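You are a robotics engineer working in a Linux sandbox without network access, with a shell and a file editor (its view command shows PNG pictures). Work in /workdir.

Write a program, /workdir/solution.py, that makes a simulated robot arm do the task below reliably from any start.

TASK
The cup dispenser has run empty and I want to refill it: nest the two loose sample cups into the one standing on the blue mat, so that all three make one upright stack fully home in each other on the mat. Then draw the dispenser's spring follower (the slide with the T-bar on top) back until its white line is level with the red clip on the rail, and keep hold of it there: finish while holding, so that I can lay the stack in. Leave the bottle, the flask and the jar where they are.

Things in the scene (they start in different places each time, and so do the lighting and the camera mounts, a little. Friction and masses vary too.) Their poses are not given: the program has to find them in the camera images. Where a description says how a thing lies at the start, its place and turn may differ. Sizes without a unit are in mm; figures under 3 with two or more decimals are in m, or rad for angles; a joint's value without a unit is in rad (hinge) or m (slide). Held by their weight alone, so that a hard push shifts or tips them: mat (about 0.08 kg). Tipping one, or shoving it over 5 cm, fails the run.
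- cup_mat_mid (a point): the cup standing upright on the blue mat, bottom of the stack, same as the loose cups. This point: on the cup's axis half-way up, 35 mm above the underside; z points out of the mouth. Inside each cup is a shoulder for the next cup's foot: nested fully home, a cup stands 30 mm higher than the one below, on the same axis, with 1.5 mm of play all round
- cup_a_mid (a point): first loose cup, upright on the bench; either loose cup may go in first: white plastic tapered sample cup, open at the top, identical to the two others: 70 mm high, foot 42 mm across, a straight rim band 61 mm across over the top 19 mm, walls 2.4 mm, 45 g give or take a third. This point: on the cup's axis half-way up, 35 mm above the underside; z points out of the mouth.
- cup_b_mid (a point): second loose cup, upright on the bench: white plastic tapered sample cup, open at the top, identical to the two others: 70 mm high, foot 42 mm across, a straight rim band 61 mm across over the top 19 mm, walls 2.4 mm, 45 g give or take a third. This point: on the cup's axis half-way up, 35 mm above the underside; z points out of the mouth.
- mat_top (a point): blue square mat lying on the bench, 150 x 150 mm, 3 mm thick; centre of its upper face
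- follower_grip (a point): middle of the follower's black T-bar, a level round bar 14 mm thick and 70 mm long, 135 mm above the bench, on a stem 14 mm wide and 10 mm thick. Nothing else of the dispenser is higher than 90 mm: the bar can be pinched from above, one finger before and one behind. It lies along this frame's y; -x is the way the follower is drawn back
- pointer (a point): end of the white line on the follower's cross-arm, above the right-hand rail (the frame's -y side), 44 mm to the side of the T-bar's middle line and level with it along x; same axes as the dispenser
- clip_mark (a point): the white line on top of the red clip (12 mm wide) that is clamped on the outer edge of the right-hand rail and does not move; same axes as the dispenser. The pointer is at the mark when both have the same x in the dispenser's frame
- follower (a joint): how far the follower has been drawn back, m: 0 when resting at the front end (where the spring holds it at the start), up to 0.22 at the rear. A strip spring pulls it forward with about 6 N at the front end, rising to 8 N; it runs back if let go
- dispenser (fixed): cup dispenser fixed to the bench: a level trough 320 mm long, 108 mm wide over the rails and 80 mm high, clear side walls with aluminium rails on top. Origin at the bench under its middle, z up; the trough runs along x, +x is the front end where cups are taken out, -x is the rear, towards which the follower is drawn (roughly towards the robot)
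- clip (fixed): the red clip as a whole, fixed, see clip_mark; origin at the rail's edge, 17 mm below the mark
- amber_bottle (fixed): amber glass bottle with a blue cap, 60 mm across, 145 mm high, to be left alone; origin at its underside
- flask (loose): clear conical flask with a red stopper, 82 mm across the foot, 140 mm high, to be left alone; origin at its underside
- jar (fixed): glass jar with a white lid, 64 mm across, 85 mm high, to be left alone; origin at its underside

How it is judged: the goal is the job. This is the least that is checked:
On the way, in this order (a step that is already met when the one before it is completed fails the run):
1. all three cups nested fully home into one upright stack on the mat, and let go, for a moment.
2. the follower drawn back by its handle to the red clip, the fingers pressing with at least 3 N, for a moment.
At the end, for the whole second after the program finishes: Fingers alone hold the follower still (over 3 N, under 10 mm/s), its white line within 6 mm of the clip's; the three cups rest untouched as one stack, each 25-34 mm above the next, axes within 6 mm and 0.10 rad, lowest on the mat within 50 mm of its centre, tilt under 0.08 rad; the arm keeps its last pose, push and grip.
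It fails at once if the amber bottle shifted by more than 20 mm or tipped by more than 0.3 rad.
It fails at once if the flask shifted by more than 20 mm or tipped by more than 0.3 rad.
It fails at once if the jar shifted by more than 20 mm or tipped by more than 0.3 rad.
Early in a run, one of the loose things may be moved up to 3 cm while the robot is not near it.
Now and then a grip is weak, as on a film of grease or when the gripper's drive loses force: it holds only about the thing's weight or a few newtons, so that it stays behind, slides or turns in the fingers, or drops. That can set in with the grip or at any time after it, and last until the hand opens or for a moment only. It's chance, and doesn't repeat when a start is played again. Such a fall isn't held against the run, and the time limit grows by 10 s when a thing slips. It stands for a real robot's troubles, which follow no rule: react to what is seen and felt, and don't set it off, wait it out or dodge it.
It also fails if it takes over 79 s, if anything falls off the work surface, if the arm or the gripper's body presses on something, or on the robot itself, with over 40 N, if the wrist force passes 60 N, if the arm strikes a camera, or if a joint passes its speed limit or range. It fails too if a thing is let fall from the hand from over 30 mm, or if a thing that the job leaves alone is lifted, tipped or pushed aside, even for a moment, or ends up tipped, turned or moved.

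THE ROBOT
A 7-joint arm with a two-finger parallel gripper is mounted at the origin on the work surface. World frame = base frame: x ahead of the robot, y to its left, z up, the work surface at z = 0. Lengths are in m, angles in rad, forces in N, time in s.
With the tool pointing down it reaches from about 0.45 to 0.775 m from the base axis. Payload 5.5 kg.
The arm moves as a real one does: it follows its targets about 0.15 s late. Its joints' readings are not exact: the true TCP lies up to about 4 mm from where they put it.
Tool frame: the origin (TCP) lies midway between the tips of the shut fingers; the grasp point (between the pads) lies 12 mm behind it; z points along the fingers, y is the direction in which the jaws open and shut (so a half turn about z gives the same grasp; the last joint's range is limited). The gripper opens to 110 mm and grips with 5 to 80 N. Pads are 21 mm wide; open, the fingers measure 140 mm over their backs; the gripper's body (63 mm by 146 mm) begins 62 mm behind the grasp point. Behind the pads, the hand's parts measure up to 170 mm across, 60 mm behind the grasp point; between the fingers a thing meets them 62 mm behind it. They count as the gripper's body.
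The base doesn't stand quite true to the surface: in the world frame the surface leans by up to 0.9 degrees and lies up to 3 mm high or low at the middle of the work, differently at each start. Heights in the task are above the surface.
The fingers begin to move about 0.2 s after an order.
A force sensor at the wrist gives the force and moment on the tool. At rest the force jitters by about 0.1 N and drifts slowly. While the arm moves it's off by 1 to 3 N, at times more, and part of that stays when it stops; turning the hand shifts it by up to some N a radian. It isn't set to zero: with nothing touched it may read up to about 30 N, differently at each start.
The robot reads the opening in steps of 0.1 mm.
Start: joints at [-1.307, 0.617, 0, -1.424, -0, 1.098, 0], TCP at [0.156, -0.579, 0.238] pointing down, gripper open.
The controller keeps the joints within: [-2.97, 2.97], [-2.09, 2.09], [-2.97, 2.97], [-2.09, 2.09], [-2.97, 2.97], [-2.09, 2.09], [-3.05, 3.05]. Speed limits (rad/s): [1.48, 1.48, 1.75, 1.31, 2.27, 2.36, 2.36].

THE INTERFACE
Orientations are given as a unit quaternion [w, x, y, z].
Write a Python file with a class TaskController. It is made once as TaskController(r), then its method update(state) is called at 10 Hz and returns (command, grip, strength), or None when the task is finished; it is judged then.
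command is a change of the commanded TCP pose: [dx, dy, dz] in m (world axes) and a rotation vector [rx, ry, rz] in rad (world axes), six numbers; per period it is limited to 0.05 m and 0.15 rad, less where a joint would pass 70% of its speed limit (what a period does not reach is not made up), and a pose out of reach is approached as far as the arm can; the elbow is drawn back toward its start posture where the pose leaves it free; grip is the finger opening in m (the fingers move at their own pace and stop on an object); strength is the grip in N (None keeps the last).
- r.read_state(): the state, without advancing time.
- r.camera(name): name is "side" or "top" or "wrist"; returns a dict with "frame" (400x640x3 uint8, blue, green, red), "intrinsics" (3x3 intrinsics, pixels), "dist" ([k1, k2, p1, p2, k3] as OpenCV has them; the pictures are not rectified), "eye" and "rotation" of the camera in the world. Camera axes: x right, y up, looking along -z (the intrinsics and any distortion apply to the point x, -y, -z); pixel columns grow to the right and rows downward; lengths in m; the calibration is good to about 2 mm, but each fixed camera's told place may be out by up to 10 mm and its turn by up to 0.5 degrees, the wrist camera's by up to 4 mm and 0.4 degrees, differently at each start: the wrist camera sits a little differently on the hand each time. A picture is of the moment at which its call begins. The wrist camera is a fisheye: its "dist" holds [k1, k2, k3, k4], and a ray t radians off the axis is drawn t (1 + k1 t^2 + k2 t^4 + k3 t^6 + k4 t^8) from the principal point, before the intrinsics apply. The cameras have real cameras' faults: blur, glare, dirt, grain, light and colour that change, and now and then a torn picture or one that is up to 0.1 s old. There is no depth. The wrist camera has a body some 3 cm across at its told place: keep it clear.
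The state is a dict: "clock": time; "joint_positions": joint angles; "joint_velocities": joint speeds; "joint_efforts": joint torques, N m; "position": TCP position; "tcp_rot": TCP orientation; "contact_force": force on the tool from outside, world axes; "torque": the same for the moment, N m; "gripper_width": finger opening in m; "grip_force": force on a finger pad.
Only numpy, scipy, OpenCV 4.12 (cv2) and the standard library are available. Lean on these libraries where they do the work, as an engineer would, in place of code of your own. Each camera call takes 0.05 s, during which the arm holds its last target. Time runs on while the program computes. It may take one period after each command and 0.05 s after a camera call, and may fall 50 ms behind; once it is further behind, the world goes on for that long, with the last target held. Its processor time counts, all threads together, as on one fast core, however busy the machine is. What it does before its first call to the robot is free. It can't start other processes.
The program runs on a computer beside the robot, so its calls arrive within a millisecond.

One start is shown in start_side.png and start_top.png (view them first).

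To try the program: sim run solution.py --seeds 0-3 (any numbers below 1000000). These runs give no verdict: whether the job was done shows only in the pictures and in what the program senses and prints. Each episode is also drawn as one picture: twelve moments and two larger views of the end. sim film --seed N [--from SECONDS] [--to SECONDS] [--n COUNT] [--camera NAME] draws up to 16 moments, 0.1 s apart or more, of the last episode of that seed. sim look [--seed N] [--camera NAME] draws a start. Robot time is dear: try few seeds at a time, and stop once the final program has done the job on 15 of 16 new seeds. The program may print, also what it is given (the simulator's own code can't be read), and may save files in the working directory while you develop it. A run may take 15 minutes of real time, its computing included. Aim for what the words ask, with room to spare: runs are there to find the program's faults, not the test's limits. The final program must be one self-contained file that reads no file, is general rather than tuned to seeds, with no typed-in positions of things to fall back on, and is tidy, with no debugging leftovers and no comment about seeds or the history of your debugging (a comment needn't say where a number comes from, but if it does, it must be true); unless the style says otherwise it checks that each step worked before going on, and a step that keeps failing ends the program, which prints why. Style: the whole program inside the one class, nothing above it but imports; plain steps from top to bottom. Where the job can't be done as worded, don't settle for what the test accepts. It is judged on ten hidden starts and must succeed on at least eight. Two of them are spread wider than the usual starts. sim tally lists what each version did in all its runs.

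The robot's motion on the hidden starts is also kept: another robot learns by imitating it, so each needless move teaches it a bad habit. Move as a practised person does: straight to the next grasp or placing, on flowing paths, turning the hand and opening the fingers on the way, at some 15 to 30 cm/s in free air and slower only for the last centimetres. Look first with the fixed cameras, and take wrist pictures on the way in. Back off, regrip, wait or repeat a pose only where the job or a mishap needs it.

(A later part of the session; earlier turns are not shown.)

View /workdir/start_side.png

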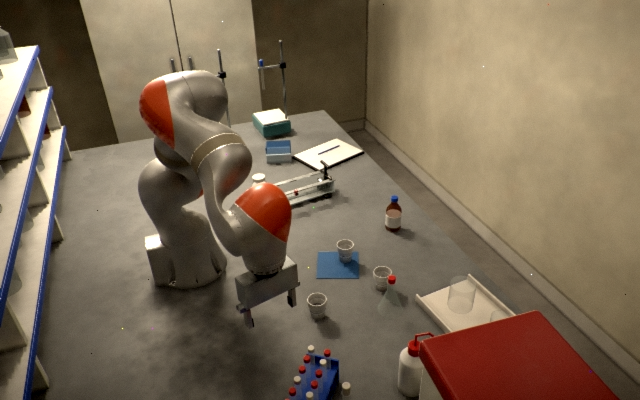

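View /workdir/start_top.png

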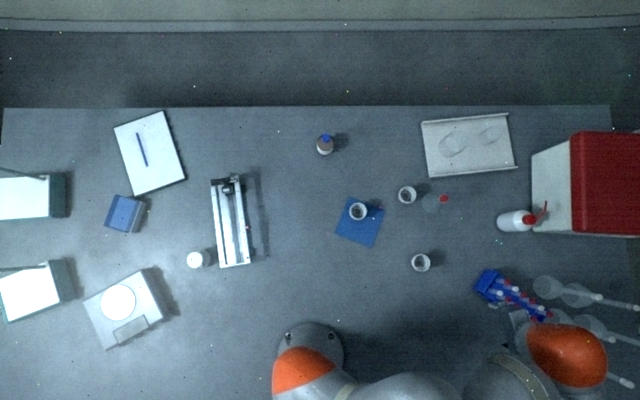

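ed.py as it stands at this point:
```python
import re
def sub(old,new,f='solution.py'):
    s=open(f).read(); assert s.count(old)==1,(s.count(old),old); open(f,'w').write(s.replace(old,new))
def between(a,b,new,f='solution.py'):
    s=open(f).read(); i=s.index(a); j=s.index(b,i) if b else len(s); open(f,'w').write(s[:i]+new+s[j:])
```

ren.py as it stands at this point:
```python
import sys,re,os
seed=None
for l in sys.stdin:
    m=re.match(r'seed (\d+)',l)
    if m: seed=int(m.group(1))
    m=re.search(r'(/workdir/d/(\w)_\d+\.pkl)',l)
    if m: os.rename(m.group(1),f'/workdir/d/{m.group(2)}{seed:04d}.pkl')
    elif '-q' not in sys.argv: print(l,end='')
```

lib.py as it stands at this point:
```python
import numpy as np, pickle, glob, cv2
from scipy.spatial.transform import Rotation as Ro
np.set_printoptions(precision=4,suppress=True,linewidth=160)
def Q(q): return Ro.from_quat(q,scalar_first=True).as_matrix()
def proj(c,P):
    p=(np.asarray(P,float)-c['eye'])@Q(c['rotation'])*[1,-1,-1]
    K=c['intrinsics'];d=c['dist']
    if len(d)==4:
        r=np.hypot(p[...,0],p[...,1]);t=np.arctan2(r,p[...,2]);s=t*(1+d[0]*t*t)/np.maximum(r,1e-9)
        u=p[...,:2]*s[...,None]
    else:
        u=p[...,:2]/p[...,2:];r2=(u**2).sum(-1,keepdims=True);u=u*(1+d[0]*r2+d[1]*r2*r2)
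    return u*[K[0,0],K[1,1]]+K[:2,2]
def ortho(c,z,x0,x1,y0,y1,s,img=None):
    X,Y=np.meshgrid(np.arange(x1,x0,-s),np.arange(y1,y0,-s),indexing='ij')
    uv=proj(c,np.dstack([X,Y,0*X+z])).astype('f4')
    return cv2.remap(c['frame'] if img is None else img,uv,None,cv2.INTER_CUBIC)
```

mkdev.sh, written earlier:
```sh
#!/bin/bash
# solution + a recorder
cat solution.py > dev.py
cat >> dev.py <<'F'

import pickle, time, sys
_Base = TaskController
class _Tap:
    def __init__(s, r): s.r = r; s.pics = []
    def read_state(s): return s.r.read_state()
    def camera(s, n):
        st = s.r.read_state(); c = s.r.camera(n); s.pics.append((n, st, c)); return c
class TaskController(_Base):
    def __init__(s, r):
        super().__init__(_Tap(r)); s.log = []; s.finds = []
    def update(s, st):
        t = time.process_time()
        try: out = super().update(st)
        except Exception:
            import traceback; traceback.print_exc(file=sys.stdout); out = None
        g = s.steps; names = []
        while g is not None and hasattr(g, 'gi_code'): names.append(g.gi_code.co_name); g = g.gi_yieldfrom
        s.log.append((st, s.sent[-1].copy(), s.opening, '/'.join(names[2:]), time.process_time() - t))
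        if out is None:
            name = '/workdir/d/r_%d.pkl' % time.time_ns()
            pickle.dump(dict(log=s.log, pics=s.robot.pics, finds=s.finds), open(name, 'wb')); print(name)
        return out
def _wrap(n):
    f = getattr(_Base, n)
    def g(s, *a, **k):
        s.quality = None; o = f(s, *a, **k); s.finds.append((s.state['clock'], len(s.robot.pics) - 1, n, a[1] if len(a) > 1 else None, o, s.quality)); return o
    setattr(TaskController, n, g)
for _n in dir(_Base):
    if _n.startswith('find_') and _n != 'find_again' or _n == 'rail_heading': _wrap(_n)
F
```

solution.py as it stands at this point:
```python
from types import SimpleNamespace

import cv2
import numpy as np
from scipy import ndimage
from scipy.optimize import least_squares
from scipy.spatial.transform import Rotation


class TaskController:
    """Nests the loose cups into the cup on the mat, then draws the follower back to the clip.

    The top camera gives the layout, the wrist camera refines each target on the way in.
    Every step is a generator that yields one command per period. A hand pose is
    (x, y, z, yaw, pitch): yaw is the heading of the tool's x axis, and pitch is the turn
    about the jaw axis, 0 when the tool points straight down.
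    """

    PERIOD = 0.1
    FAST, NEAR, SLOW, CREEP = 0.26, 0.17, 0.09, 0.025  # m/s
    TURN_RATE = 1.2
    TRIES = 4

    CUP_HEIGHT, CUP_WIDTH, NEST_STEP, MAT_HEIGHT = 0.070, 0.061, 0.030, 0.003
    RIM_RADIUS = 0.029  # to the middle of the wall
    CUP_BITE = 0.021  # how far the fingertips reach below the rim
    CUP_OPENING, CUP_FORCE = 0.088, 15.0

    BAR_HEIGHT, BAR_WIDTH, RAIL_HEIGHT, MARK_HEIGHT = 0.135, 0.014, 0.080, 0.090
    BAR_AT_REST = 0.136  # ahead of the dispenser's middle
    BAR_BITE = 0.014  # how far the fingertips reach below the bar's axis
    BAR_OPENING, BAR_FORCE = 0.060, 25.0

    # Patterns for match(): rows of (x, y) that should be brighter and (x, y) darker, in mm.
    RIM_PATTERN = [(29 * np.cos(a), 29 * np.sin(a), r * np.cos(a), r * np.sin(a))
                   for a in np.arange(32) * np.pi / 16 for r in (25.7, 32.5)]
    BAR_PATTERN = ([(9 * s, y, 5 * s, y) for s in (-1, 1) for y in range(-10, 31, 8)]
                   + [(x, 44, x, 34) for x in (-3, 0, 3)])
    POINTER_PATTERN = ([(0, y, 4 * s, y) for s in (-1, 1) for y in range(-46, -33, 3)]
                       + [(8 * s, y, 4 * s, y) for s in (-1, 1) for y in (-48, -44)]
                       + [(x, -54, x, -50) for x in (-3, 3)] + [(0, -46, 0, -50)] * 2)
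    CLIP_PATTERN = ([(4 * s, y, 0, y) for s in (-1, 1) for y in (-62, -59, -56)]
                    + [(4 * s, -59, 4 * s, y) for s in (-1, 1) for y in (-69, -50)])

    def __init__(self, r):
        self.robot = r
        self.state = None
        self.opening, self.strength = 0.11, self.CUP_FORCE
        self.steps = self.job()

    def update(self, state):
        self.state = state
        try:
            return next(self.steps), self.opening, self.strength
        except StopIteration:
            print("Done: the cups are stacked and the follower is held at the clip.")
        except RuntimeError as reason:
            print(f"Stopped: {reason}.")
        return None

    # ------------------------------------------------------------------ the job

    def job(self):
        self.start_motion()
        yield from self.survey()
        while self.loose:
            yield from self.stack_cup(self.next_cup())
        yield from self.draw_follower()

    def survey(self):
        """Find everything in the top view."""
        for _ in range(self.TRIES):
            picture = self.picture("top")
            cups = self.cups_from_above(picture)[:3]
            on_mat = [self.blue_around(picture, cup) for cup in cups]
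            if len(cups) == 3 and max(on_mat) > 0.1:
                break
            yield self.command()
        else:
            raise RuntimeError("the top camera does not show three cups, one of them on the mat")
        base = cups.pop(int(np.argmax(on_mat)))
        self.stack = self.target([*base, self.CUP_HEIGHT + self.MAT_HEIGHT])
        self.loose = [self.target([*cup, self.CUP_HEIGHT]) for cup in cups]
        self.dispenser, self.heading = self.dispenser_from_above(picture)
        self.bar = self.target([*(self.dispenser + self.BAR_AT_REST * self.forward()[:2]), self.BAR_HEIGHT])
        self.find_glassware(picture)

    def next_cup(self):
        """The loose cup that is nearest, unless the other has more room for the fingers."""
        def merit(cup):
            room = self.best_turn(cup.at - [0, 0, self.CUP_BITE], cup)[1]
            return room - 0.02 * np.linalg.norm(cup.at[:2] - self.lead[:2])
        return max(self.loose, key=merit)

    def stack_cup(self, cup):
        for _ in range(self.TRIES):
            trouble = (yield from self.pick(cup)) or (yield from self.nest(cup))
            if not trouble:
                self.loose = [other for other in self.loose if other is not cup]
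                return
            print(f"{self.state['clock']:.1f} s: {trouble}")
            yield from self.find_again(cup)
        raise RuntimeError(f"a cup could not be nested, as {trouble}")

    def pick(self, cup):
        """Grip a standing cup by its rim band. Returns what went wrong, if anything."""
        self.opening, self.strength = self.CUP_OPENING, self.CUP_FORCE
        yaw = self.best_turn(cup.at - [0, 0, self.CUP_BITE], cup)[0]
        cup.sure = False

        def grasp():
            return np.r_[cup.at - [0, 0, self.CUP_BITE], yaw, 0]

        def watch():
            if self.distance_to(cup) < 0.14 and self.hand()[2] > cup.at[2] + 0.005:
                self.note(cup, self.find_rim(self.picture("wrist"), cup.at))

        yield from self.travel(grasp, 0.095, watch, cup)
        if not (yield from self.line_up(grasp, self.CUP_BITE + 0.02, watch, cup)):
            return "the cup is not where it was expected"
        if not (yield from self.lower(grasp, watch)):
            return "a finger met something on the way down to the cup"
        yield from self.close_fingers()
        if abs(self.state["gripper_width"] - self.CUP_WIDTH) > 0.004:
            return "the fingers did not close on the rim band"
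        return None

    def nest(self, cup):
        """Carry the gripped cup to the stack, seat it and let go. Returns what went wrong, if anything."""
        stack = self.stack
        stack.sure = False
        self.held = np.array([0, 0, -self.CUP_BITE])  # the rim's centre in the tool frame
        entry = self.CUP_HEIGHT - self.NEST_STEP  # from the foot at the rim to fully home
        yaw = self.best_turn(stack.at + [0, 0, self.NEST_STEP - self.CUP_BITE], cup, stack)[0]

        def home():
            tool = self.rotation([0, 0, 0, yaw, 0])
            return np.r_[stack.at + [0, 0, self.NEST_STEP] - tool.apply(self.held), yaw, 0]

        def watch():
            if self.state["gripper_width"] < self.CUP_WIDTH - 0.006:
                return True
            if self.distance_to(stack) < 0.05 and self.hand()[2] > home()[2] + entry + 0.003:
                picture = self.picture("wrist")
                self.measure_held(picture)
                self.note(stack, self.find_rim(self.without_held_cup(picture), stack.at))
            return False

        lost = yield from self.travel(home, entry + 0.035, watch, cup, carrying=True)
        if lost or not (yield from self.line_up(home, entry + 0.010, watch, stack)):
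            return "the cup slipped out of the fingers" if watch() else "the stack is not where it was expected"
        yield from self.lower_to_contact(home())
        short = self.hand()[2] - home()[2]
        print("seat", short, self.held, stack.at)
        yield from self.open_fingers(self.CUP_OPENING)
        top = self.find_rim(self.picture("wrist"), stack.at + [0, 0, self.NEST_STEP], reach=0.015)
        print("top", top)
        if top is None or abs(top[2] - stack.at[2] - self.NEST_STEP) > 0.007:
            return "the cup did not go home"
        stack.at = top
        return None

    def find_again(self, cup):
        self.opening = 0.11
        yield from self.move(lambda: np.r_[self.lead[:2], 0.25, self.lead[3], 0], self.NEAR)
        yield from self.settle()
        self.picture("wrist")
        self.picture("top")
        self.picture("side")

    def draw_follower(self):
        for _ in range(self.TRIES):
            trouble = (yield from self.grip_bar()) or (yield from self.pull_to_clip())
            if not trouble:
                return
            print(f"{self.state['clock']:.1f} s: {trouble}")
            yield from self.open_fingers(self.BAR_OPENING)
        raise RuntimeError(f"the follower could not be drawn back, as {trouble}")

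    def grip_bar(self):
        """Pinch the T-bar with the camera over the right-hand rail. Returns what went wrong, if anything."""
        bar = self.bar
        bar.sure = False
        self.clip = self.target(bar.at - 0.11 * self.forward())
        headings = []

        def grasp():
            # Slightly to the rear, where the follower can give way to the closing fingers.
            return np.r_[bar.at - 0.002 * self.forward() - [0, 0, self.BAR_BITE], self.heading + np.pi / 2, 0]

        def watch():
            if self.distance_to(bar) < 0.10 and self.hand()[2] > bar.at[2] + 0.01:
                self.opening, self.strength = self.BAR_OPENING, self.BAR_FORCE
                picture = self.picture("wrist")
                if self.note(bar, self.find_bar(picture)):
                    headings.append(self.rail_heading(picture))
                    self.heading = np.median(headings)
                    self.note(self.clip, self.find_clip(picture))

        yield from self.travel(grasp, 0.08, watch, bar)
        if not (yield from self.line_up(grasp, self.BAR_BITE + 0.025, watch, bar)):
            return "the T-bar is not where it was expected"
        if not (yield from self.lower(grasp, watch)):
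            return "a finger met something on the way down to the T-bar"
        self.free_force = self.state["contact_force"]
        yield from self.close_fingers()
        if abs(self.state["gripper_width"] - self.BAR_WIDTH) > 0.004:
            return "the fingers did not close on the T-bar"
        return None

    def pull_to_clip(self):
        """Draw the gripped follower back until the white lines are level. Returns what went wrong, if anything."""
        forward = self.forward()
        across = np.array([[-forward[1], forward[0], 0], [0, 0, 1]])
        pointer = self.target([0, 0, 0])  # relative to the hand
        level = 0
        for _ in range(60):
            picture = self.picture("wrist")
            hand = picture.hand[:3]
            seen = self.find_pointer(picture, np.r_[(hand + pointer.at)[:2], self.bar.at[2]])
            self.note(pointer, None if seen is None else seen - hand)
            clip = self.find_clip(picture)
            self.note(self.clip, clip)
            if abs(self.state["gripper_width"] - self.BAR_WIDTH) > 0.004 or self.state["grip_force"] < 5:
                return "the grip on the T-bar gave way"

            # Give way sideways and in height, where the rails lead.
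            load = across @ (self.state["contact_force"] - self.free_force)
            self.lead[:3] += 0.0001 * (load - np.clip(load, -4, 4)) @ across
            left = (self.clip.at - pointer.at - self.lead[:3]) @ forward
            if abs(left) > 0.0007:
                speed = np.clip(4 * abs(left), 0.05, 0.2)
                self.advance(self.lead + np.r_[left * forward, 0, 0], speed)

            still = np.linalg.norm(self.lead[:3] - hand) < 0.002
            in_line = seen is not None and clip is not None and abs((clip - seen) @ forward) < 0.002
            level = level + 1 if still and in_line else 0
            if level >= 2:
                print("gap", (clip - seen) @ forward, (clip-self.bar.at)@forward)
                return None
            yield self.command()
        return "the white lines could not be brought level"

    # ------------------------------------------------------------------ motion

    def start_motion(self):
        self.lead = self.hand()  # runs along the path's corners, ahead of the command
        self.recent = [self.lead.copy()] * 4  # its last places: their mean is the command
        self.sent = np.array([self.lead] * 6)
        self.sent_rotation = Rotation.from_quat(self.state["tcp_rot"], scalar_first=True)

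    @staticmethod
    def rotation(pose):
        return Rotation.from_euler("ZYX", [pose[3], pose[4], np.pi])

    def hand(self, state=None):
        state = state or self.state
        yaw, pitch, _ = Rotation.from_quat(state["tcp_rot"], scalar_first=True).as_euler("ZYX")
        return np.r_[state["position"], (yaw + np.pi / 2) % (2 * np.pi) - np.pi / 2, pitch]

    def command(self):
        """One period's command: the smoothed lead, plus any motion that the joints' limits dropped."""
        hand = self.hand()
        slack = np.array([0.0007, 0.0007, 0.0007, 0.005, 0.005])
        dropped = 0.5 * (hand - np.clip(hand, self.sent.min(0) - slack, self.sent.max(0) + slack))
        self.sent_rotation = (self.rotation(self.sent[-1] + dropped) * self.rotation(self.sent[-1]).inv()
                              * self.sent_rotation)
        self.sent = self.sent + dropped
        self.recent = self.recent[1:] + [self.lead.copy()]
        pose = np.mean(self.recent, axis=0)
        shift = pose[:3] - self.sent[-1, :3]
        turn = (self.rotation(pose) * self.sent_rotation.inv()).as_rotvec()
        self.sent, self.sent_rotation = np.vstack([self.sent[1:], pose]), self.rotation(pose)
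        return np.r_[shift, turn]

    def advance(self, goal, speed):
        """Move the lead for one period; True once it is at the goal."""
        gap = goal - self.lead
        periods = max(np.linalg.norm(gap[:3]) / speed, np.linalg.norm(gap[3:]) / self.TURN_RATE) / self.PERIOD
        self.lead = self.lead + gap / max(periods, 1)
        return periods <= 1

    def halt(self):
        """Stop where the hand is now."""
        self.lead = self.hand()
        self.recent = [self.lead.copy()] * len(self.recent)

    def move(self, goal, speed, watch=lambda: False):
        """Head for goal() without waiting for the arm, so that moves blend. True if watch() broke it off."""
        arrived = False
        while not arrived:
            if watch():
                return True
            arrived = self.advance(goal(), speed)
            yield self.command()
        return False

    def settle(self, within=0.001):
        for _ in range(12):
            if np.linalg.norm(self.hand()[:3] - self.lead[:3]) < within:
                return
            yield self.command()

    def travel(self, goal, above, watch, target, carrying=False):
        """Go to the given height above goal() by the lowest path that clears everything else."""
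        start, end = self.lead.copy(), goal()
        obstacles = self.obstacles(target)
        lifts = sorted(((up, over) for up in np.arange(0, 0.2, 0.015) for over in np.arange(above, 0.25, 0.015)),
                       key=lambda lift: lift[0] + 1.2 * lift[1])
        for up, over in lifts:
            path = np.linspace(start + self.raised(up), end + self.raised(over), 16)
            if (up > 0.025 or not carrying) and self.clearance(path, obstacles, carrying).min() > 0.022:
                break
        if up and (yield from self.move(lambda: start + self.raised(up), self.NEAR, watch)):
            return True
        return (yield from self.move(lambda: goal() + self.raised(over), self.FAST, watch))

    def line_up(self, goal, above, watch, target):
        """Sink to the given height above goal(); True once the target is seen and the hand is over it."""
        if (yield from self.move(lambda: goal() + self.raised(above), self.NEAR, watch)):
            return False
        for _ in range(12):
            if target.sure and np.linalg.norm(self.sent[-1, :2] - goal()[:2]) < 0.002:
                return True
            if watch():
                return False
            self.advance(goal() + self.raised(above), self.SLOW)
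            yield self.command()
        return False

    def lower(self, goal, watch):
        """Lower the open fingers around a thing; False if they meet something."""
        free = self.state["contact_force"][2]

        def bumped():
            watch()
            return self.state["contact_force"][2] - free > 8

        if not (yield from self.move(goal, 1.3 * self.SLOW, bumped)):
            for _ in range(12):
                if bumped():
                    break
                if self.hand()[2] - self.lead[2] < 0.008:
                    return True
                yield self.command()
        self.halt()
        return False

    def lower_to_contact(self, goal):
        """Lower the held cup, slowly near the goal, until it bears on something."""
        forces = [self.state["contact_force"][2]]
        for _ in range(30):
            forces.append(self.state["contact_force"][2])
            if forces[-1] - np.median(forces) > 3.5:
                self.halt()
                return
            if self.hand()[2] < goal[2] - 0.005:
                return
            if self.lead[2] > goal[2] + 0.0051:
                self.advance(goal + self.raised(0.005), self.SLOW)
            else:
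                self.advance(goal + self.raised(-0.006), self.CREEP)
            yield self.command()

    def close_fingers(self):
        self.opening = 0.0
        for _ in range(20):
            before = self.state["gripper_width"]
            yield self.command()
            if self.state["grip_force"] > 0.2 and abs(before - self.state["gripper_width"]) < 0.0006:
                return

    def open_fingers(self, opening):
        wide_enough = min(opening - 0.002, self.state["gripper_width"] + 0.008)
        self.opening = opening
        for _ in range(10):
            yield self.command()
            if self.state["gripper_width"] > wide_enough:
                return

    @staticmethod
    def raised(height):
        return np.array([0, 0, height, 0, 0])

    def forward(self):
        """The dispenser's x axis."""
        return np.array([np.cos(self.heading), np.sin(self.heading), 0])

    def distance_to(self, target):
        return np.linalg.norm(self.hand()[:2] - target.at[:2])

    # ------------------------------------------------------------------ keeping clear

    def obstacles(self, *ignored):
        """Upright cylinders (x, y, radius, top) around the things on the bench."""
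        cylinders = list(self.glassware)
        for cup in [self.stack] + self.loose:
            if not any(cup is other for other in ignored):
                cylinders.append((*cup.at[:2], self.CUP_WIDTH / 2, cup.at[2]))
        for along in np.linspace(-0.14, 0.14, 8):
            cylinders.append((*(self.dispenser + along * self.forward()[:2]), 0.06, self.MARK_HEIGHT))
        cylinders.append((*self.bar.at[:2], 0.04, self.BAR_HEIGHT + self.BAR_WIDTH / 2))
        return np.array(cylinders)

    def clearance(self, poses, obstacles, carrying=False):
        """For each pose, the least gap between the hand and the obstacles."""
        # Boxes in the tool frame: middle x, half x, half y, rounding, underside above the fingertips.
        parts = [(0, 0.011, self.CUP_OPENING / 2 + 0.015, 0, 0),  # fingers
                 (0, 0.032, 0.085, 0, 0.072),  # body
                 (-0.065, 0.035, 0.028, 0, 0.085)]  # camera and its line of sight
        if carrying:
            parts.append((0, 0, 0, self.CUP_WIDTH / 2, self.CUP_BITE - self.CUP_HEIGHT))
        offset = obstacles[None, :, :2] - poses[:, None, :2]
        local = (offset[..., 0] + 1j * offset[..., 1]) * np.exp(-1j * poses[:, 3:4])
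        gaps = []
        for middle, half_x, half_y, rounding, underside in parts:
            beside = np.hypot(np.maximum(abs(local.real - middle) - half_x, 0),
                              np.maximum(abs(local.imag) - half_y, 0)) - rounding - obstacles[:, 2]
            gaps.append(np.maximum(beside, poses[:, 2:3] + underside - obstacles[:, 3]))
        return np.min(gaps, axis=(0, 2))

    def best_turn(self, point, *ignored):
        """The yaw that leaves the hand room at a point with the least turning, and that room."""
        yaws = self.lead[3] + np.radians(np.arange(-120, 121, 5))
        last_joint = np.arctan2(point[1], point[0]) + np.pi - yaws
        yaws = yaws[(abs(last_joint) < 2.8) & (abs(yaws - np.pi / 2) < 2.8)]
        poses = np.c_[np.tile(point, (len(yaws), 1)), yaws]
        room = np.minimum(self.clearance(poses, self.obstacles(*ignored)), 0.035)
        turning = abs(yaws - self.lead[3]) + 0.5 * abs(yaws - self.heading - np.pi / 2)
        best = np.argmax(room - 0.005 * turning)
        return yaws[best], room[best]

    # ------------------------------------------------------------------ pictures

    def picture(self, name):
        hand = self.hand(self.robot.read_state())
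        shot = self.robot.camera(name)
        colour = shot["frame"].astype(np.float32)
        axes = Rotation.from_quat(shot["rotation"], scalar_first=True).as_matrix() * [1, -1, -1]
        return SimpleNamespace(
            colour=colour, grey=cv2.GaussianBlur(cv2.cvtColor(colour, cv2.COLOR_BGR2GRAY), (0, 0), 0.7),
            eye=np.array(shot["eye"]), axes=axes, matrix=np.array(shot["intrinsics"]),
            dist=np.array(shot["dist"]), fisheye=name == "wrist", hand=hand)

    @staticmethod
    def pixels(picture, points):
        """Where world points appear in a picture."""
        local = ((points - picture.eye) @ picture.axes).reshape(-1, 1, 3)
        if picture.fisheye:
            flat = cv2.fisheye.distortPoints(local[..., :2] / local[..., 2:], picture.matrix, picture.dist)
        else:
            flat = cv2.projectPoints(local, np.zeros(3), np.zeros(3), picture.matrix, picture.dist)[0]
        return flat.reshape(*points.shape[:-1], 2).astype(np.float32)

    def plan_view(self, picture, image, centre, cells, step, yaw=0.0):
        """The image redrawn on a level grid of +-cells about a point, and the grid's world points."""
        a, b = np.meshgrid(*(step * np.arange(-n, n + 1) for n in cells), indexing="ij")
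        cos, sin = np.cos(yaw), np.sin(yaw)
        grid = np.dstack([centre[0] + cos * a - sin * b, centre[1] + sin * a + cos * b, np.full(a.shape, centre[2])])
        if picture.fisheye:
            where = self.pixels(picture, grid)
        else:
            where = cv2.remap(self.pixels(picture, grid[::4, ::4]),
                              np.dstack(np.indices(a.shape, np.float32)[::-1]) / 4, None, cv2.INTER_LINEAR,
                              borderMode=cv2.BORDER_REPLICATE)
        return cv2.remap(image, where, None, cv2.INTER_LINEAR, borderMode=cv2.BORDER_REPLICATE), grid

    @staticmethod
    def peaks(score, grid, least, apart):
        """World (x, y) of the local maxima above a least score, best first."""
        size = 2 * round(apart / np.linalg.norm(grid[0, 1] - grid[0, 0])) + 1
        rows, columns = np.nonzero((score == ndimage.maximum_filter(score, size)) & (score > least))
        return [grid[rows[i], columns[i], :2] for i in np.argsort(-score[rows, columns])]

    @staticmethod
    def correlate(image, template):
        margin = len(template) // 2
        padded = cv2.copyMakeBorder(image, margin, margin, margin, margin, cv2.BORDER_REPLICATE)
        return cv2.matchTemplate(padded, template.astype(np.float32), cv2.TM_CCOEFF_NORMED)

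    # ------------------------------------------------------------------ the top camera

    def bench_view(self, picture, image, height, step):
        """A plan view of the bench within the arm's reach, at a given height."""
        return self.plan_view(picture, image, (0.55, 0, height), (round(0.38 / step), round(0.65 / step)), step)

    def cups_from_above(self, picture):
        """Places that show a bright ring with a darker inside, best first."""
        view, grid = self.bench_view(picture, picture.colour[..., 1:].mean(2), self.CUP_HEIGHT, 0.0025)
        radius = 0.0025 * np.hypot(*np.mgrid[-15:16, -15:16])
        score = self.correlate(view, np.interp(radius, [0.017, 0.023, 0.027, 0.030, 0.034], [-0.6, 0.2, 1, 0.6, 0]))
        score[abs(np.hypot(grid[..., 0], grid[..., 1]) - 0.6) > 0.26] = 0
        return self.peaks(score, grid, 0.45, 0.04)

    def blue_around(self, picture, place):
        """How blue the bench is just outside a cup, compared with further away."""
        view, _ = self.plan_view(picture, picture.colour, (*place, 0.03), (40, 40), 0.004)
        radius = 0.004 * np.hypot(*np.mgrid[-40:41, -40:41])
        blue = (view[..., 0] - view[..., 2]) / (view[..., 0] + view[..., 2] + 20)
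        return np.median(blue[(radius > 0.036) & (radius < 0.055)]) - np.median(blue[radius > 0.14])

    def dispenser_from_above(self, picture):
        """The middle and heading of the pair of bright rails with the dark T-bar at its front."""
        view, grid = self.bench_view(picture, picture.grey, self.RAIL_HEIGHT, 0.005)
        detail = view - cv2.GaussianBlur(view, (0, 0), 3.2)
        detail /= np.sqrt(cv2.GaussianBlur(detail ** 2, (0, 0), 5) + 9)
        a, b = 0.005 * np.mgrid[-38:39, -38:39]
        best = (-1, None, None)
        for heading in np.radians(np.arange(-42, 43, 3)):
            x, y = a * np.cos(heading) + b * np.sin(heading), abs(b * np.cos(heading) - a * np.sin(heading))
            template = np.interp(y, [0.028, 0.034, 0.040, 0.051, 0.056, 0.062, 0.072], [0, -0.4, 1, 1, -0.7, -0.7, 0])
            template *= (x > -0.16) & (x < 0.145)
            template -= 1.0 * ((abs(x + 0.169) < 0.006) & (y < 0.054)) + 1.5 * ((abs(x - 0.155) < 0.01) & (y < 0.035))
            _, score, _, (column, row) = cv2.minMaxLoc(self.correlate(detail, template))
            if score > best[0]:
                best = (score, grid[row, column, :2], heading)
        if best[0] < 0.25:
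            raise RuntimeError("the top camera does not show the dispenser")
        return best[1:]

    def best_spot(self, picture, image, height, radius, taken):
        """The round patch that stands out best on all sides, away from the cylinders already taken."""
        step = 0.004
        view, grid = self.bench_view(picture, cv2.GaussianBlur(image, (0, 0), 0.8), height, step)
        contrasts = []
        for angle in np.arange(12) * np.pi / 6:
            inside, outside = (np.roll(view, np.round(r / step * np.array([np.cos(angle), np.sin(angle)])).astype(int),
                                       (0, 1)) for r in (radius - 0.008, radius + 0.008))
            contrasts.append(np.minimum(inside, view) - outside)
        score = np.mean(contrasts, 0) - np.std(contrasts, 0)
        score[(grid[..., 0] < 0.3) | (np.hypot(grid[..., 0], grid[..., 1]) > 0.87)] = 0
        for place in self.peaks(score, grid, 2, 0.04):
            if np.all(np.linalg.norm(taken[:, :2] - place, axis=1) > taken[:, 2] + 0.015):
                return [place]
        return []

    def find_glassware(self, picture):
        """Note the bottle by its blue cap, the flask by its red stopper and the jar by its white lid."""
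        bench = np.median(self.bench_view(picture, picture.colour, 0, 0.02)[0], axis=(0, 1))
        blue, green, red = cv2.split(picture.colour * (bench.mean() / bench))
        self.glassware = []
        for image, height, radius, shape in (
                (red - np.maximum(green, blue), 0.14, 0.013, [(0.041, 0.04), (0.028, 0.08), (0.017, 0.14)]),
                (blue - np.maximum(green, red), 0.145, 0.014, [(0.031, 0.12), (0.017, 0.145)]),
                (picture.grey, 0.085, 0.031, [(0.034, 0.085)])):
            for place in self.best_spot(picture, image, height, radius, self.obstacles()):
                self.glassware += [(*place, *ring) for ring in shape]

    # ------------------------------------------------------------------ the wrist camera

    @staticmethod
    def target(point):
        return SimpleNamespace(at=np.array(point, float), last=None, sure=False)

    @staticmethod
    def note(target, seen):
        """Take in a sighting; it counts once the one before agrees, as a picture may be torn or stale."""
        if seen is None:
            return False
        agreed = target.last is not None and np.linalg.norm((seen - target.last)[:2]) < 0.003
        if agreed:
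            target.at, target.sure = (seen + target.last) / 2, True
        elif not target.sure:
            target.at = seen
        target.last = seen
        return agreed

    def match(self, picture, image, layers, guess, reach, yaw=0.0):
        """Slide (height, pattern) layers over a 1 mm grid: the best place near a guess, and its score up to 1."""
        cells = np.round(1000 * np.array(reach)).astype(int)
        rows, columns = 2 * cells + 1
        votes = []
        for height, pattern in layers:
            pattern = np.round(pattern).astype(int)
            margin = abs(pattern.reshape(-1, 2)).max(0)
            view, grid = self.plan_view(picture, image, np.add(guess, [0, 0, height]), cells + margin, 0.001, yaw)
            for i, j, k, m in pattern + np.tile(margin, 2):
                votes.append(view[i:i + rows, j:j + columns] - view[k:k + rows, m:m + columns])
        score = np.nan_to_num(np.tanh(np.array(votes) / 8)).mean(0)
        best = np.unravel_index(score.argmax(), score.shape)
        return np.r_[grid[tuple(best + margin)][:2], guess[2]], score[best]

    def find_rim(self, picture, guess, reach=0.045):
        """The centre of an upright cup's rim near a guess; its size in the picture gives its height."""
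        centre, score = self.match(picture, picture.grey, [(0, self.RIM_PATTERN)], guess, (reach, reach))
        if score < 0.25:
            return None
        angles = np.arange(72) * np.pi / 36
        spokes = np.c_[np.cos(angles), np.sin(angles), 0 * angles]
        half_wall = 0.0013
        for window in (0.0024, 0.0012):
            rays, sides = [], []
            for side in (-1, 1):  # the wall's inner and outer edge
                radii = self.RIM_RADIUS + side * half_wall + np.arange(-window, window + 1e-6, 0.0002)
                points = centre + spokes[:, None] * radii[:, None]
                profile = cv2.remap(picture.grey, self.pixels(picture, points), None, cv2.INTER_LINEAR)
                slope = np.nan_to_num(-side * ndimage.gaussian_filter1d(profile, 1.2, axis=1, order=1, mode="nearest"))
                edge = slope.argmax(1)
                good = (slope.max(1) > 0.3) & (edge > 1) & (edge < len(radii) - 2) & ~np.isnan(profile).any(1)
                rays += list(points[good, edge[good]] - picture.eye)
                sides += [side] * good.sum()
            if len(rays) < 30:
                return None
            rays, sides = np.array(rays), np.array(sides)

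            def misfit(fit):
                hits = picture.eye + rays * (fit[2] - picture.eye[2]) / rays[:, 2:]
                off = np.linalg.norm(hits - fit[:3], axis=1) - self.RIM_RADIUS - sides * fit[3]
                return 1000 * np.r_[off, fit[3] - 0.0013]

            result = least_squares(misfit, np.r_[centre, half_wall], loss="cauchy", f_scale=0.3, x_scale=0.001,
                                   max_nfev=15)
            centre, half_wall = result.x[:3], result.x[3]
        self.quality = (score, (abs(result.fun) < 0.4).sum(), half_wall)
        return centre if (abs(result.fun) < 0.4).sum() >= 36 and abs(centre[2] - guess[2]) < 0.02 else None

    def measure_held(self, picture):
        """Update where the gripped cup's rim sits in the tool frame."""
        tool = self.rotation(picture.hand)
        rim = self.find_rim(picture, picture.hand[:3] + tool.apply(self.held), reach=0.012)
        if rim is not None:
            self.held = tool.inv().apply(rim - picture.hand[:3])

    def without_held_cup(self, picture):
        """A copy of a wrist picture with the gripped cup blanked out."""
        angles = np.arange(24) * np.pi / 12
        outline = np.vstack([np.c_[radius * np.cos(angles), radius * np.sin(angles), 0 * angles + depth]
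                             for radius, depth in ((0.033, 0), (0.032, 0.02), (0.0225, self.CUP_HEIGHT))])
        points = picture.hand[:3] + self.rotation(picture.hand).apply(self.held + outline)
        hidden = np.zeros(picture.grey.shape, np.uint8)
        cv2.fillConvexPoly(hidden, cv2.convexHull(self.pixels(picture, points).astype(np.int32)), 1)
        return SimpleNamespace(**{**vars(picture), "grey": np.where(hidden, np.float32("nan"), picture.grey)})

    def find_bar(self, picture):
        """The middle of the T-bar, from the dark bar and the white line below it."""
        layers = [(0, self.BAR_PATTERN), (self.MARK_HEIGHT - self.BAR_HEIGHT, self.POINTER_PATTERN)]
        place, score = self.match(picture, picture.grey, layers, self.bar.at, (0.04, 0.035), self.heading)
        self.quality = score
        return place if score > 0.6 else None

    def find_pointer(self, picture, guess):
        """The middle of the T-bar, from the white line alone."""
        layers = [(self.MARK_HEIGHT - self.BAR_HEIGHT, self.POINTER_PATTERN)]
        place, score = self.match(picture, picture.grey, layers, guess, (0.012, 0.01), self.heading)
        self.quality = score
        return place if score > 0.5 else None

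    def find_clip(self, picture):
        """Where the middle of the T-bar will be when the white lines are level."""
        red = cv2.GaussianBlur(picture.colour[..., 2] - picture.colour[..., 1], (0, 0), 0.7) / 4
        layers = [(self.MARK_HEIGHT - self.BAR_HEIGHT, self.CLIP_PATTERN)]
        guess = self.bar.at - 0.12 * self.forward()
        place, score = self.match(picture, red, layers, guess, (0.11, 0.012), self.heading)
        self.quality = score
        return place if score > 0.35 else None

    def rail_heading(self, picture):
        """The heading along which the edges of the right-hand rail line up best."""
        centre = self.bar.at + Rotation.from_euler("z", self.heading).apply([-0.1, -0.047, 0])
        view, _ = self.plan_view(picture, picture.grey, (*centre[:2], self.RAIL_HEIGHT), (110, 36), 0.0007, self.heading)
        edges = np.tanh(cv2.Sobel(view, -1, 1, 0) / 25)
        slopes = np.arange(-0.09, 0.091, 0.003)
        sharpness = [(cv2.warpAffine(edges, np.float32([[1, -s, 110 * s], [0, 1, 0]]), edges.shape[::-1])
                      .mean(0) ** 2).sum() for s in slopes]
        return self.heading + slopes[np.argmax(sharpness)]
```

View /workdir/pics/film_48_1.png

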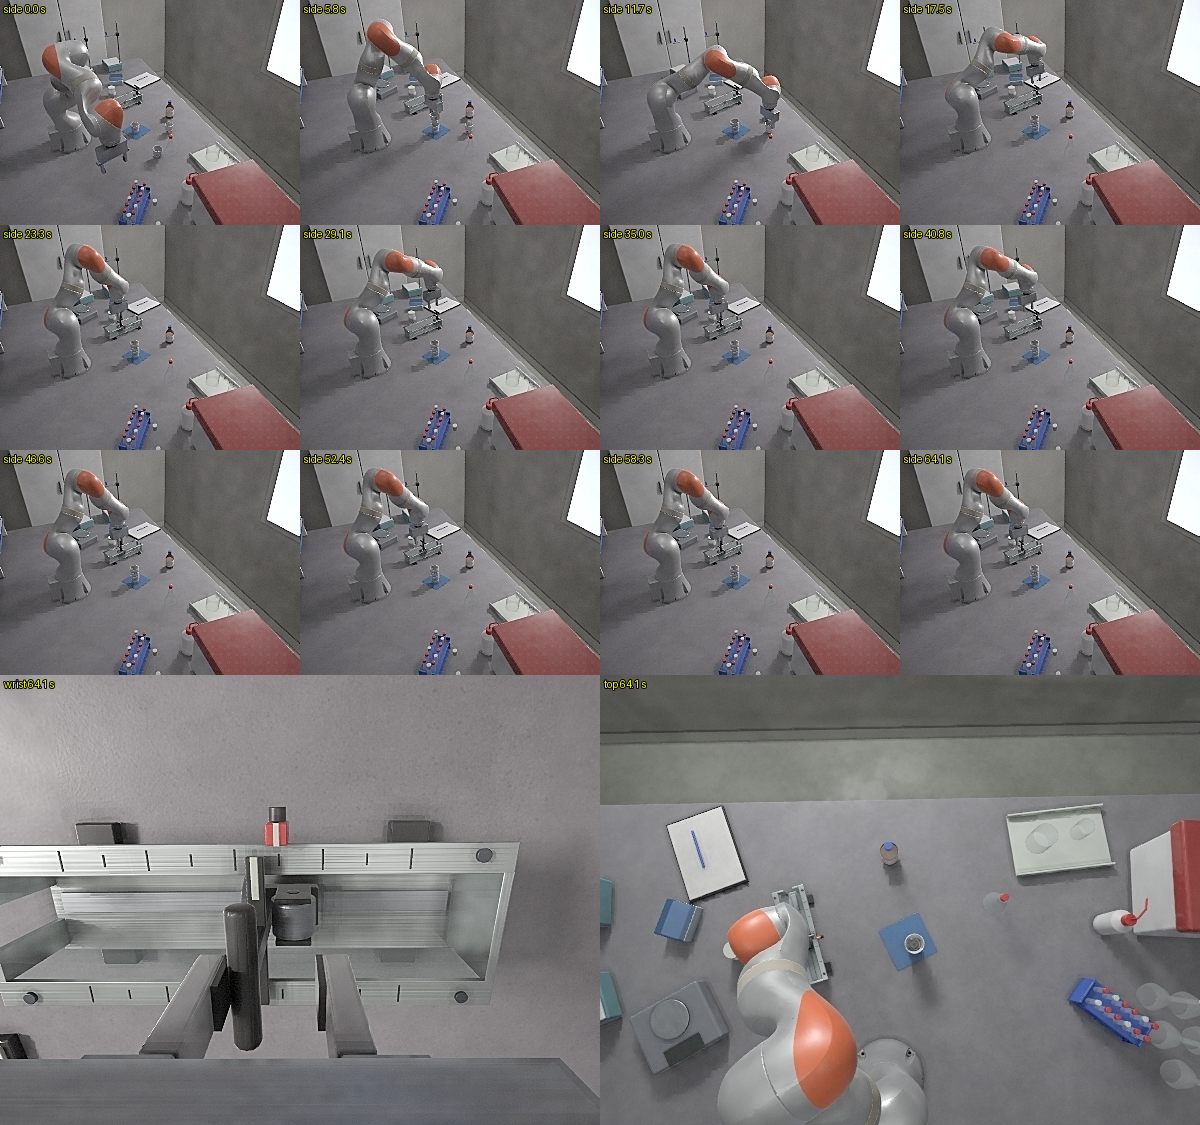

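```bash
cd /workdir; python3 - <<'E'
from ed import *
sub("0.088, 15.0","0.088, 10.0");sub("0.060, 25.0","0.060, 15.0")
sub("self.lead[:3] += 0.0001 * (load - np.clip(load, -4, 4)) @ across","self.lead[:3] += 1e-5 * (load - np.clip(load, -4, 4)) @ across")
sub("entry + 0.035, watch","entry + 0.05, watch")
between("    @staticmethod\n    def target","    def match",'''    @staticmethod
    def target(point):
        return SimpleNamespace(at=np.array(point, float), sightings=[], sure=False)

    @staticmethod
    def note(target, seen):
        """Take in a sighting; it counts once another agrees, as a picture may be torn or stale."""
        if seen is None:
            return False
        target.sightings = target.sightings[-3:] + [seen]
        alike = [other for other in target.sightings if np.linalg.norm((other - seen)[:2]) < 0.003]
        if len(alike) > 1 or not target.sure:
            target.at, target.sure = np.median(alike, axis=0), len(alike) > 1
        return len(alike) > 1

''')
E
./mkdev.sh; sim run dev.py --seeds 1-4 | python3 ren.py
cat >> lib.py <<'E'
def load(k):
    d=pickle.load(open(f'd/r{k:04d}.pkl','rb'))
    for n,s,c in d['pics']:
        if c['frame'].ndim<3: c['frame']=cv2.imdecode(c['frame'],1)
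    return d
E
cat > pics.py <<'E'
from lib import *
import sys
d=load(int(sys.argv[1]));ims=[]
for i in map(int,sys.argv[2:]):
    n,s,c=d['pics'][i];im=c['frame'].copy();cv2.putText(im,'%d %.2f'%(i,s['clock']),(5,20),0,.6,(0,255,255))
    for t,j,nm,g,o,q in d['finds']:
        if j==i and nm=='find_rim' and o is not None:
            a=np.arange(24)*np.pi/12
            for p in proj(c,o[:3]+.029*np.c_[np.cos(a),np.sin(a),0*a]): im[int(round(p[1]))%400,int(round(p[0]))%640]=(0,0,255)
    ims.append(im)
while len(ims)%2: ims.append(0*im)
cv2.imwrite('m.png',np.vstack([np.hstack(ims[i:i+2]) for i in range(0,len(ims),2)]))
E
```

```text
seed 1: ran (31.78 s, 0.13 s of it while the program computed)
  peaks (forces smoothed over 0.04 s; joint_speed as a share of its limit): {'wrist_N': 38.4, 'joint_speed': 0.65}
  printed:
    seat -0.0020005704232780724 [-0.00011146  0.00247881 -0.02112919] [ 0.42860713 -0.09609171  0.0766577 ]
    top [ 0.42835913 -0.0962914   0.10622351]
    seat 0.02281187979356862 [ 0.00063716  0.0024016  -0.0208801 ] [ 0.42852138 -0.09611224  0.07705029]
    top None
    14.0 s: the cup did not go home
    19.2 s: the cup is not where it was expected
    24.0 s: the cup is not where it was expected
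    28.8 s: the cup is not where it was expected
    Stopped: a cup could not be nested, as the cup is not where it was expected.
seed 2: ran (20.77 s, 0.07 s of it while the program computed)
  peaks (forces smoothed over 0.04 s; joint_speed as a share of its limit): {'wrist_N': 20.21, 'joint_speed': 0.55}
  printed:
    seat 0.00029317749489081446 [-0.00027373 -0.00057558 -0.02094718] [ 0.43414569 -0.14082966  0.07135476]
    top [ 0.4340914  -0.14074889  0.10223831]
    seat 0.02613631350450253 [-0.00016423 -0.00061335 -0.02072052] [ 0.43414569 -0.14082966  0.07186923]
    top [ 0.43419604 -0.14368808  0.10151938]
    gap -0.00041868554521447195 -0.15400000000000014
    Done: the cups are stacked and the follower is held at the clip.
seed 3: ran (31.1 s)
  peaks (forces smoothed over 0.04 s; joint_speed as a share of its limit): {'wrist_N': 20.99, 'joint_speed': 0.49}
  printed:
    seat -0.0018610018533866818 [-6.83707954e-07 -2.00513187e-04 -2.03982737e-02] [ 0.48766365 -0.16655058  0.07274017]
    top [ 0.48763036 -0.16679832  0.10283535]
    seat 0.023034435401392647 [-0.00010705 -0.0002143  -0.02082789] [ 0.48770544 -0.16641551  0.072857  ]
    top [ 0.48675974 -0.14847274  0.09336484]
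    13.6 s: the cup did not go home
    18.6 s: the cup is not where it was expected
    23.4 s: the cup is not where it was expected
    28.1 s: the cup is not where it was expected
    Stopped: a cup could not be nested, as the cup is not where it was expected.
seed 4: ran (24.97 s, 0.07 s of it while the program computed)
  peaks (forces smoothed over 0.04 s; joint_speed as a share of its limit): {'wrist_N': 20.08, 'joint_speed': 0.53}
  printed:
    seat 0.0001623068606805278 [-9.67019677e-05  2.09861273e-05 -2.05998682e-02] [ 0.46867177 -0.09881313  0.07421147]
    top [ 0.46845349 -0.09886946  0.10469395]
    10.8 s: the cup slipped out of the fingers
    seat 0.022766634547895778 [-2.75473330e-04 -3.64403644e-05 -2.06654891e-02] [ 0.46877022 -0.09881313  0.07443881]
    top [ 0.46881888 -0.10425549  0.10776584]
    gap -0.0009117867836031966 -0.15300000000000005
    Done: the cups are stacked and the follower is held at the clip.
seed 1 drawn, picture: /workdir/pics/film_52_1.png
seed 2 drawn, picture: /workdir/pics/film_52_2.png
seed 3 drawn, picture: /workdir/pics/film_52_3.png
seed 4 drawn, picture: /workdir/pics/film_52_4.png
4 run
```

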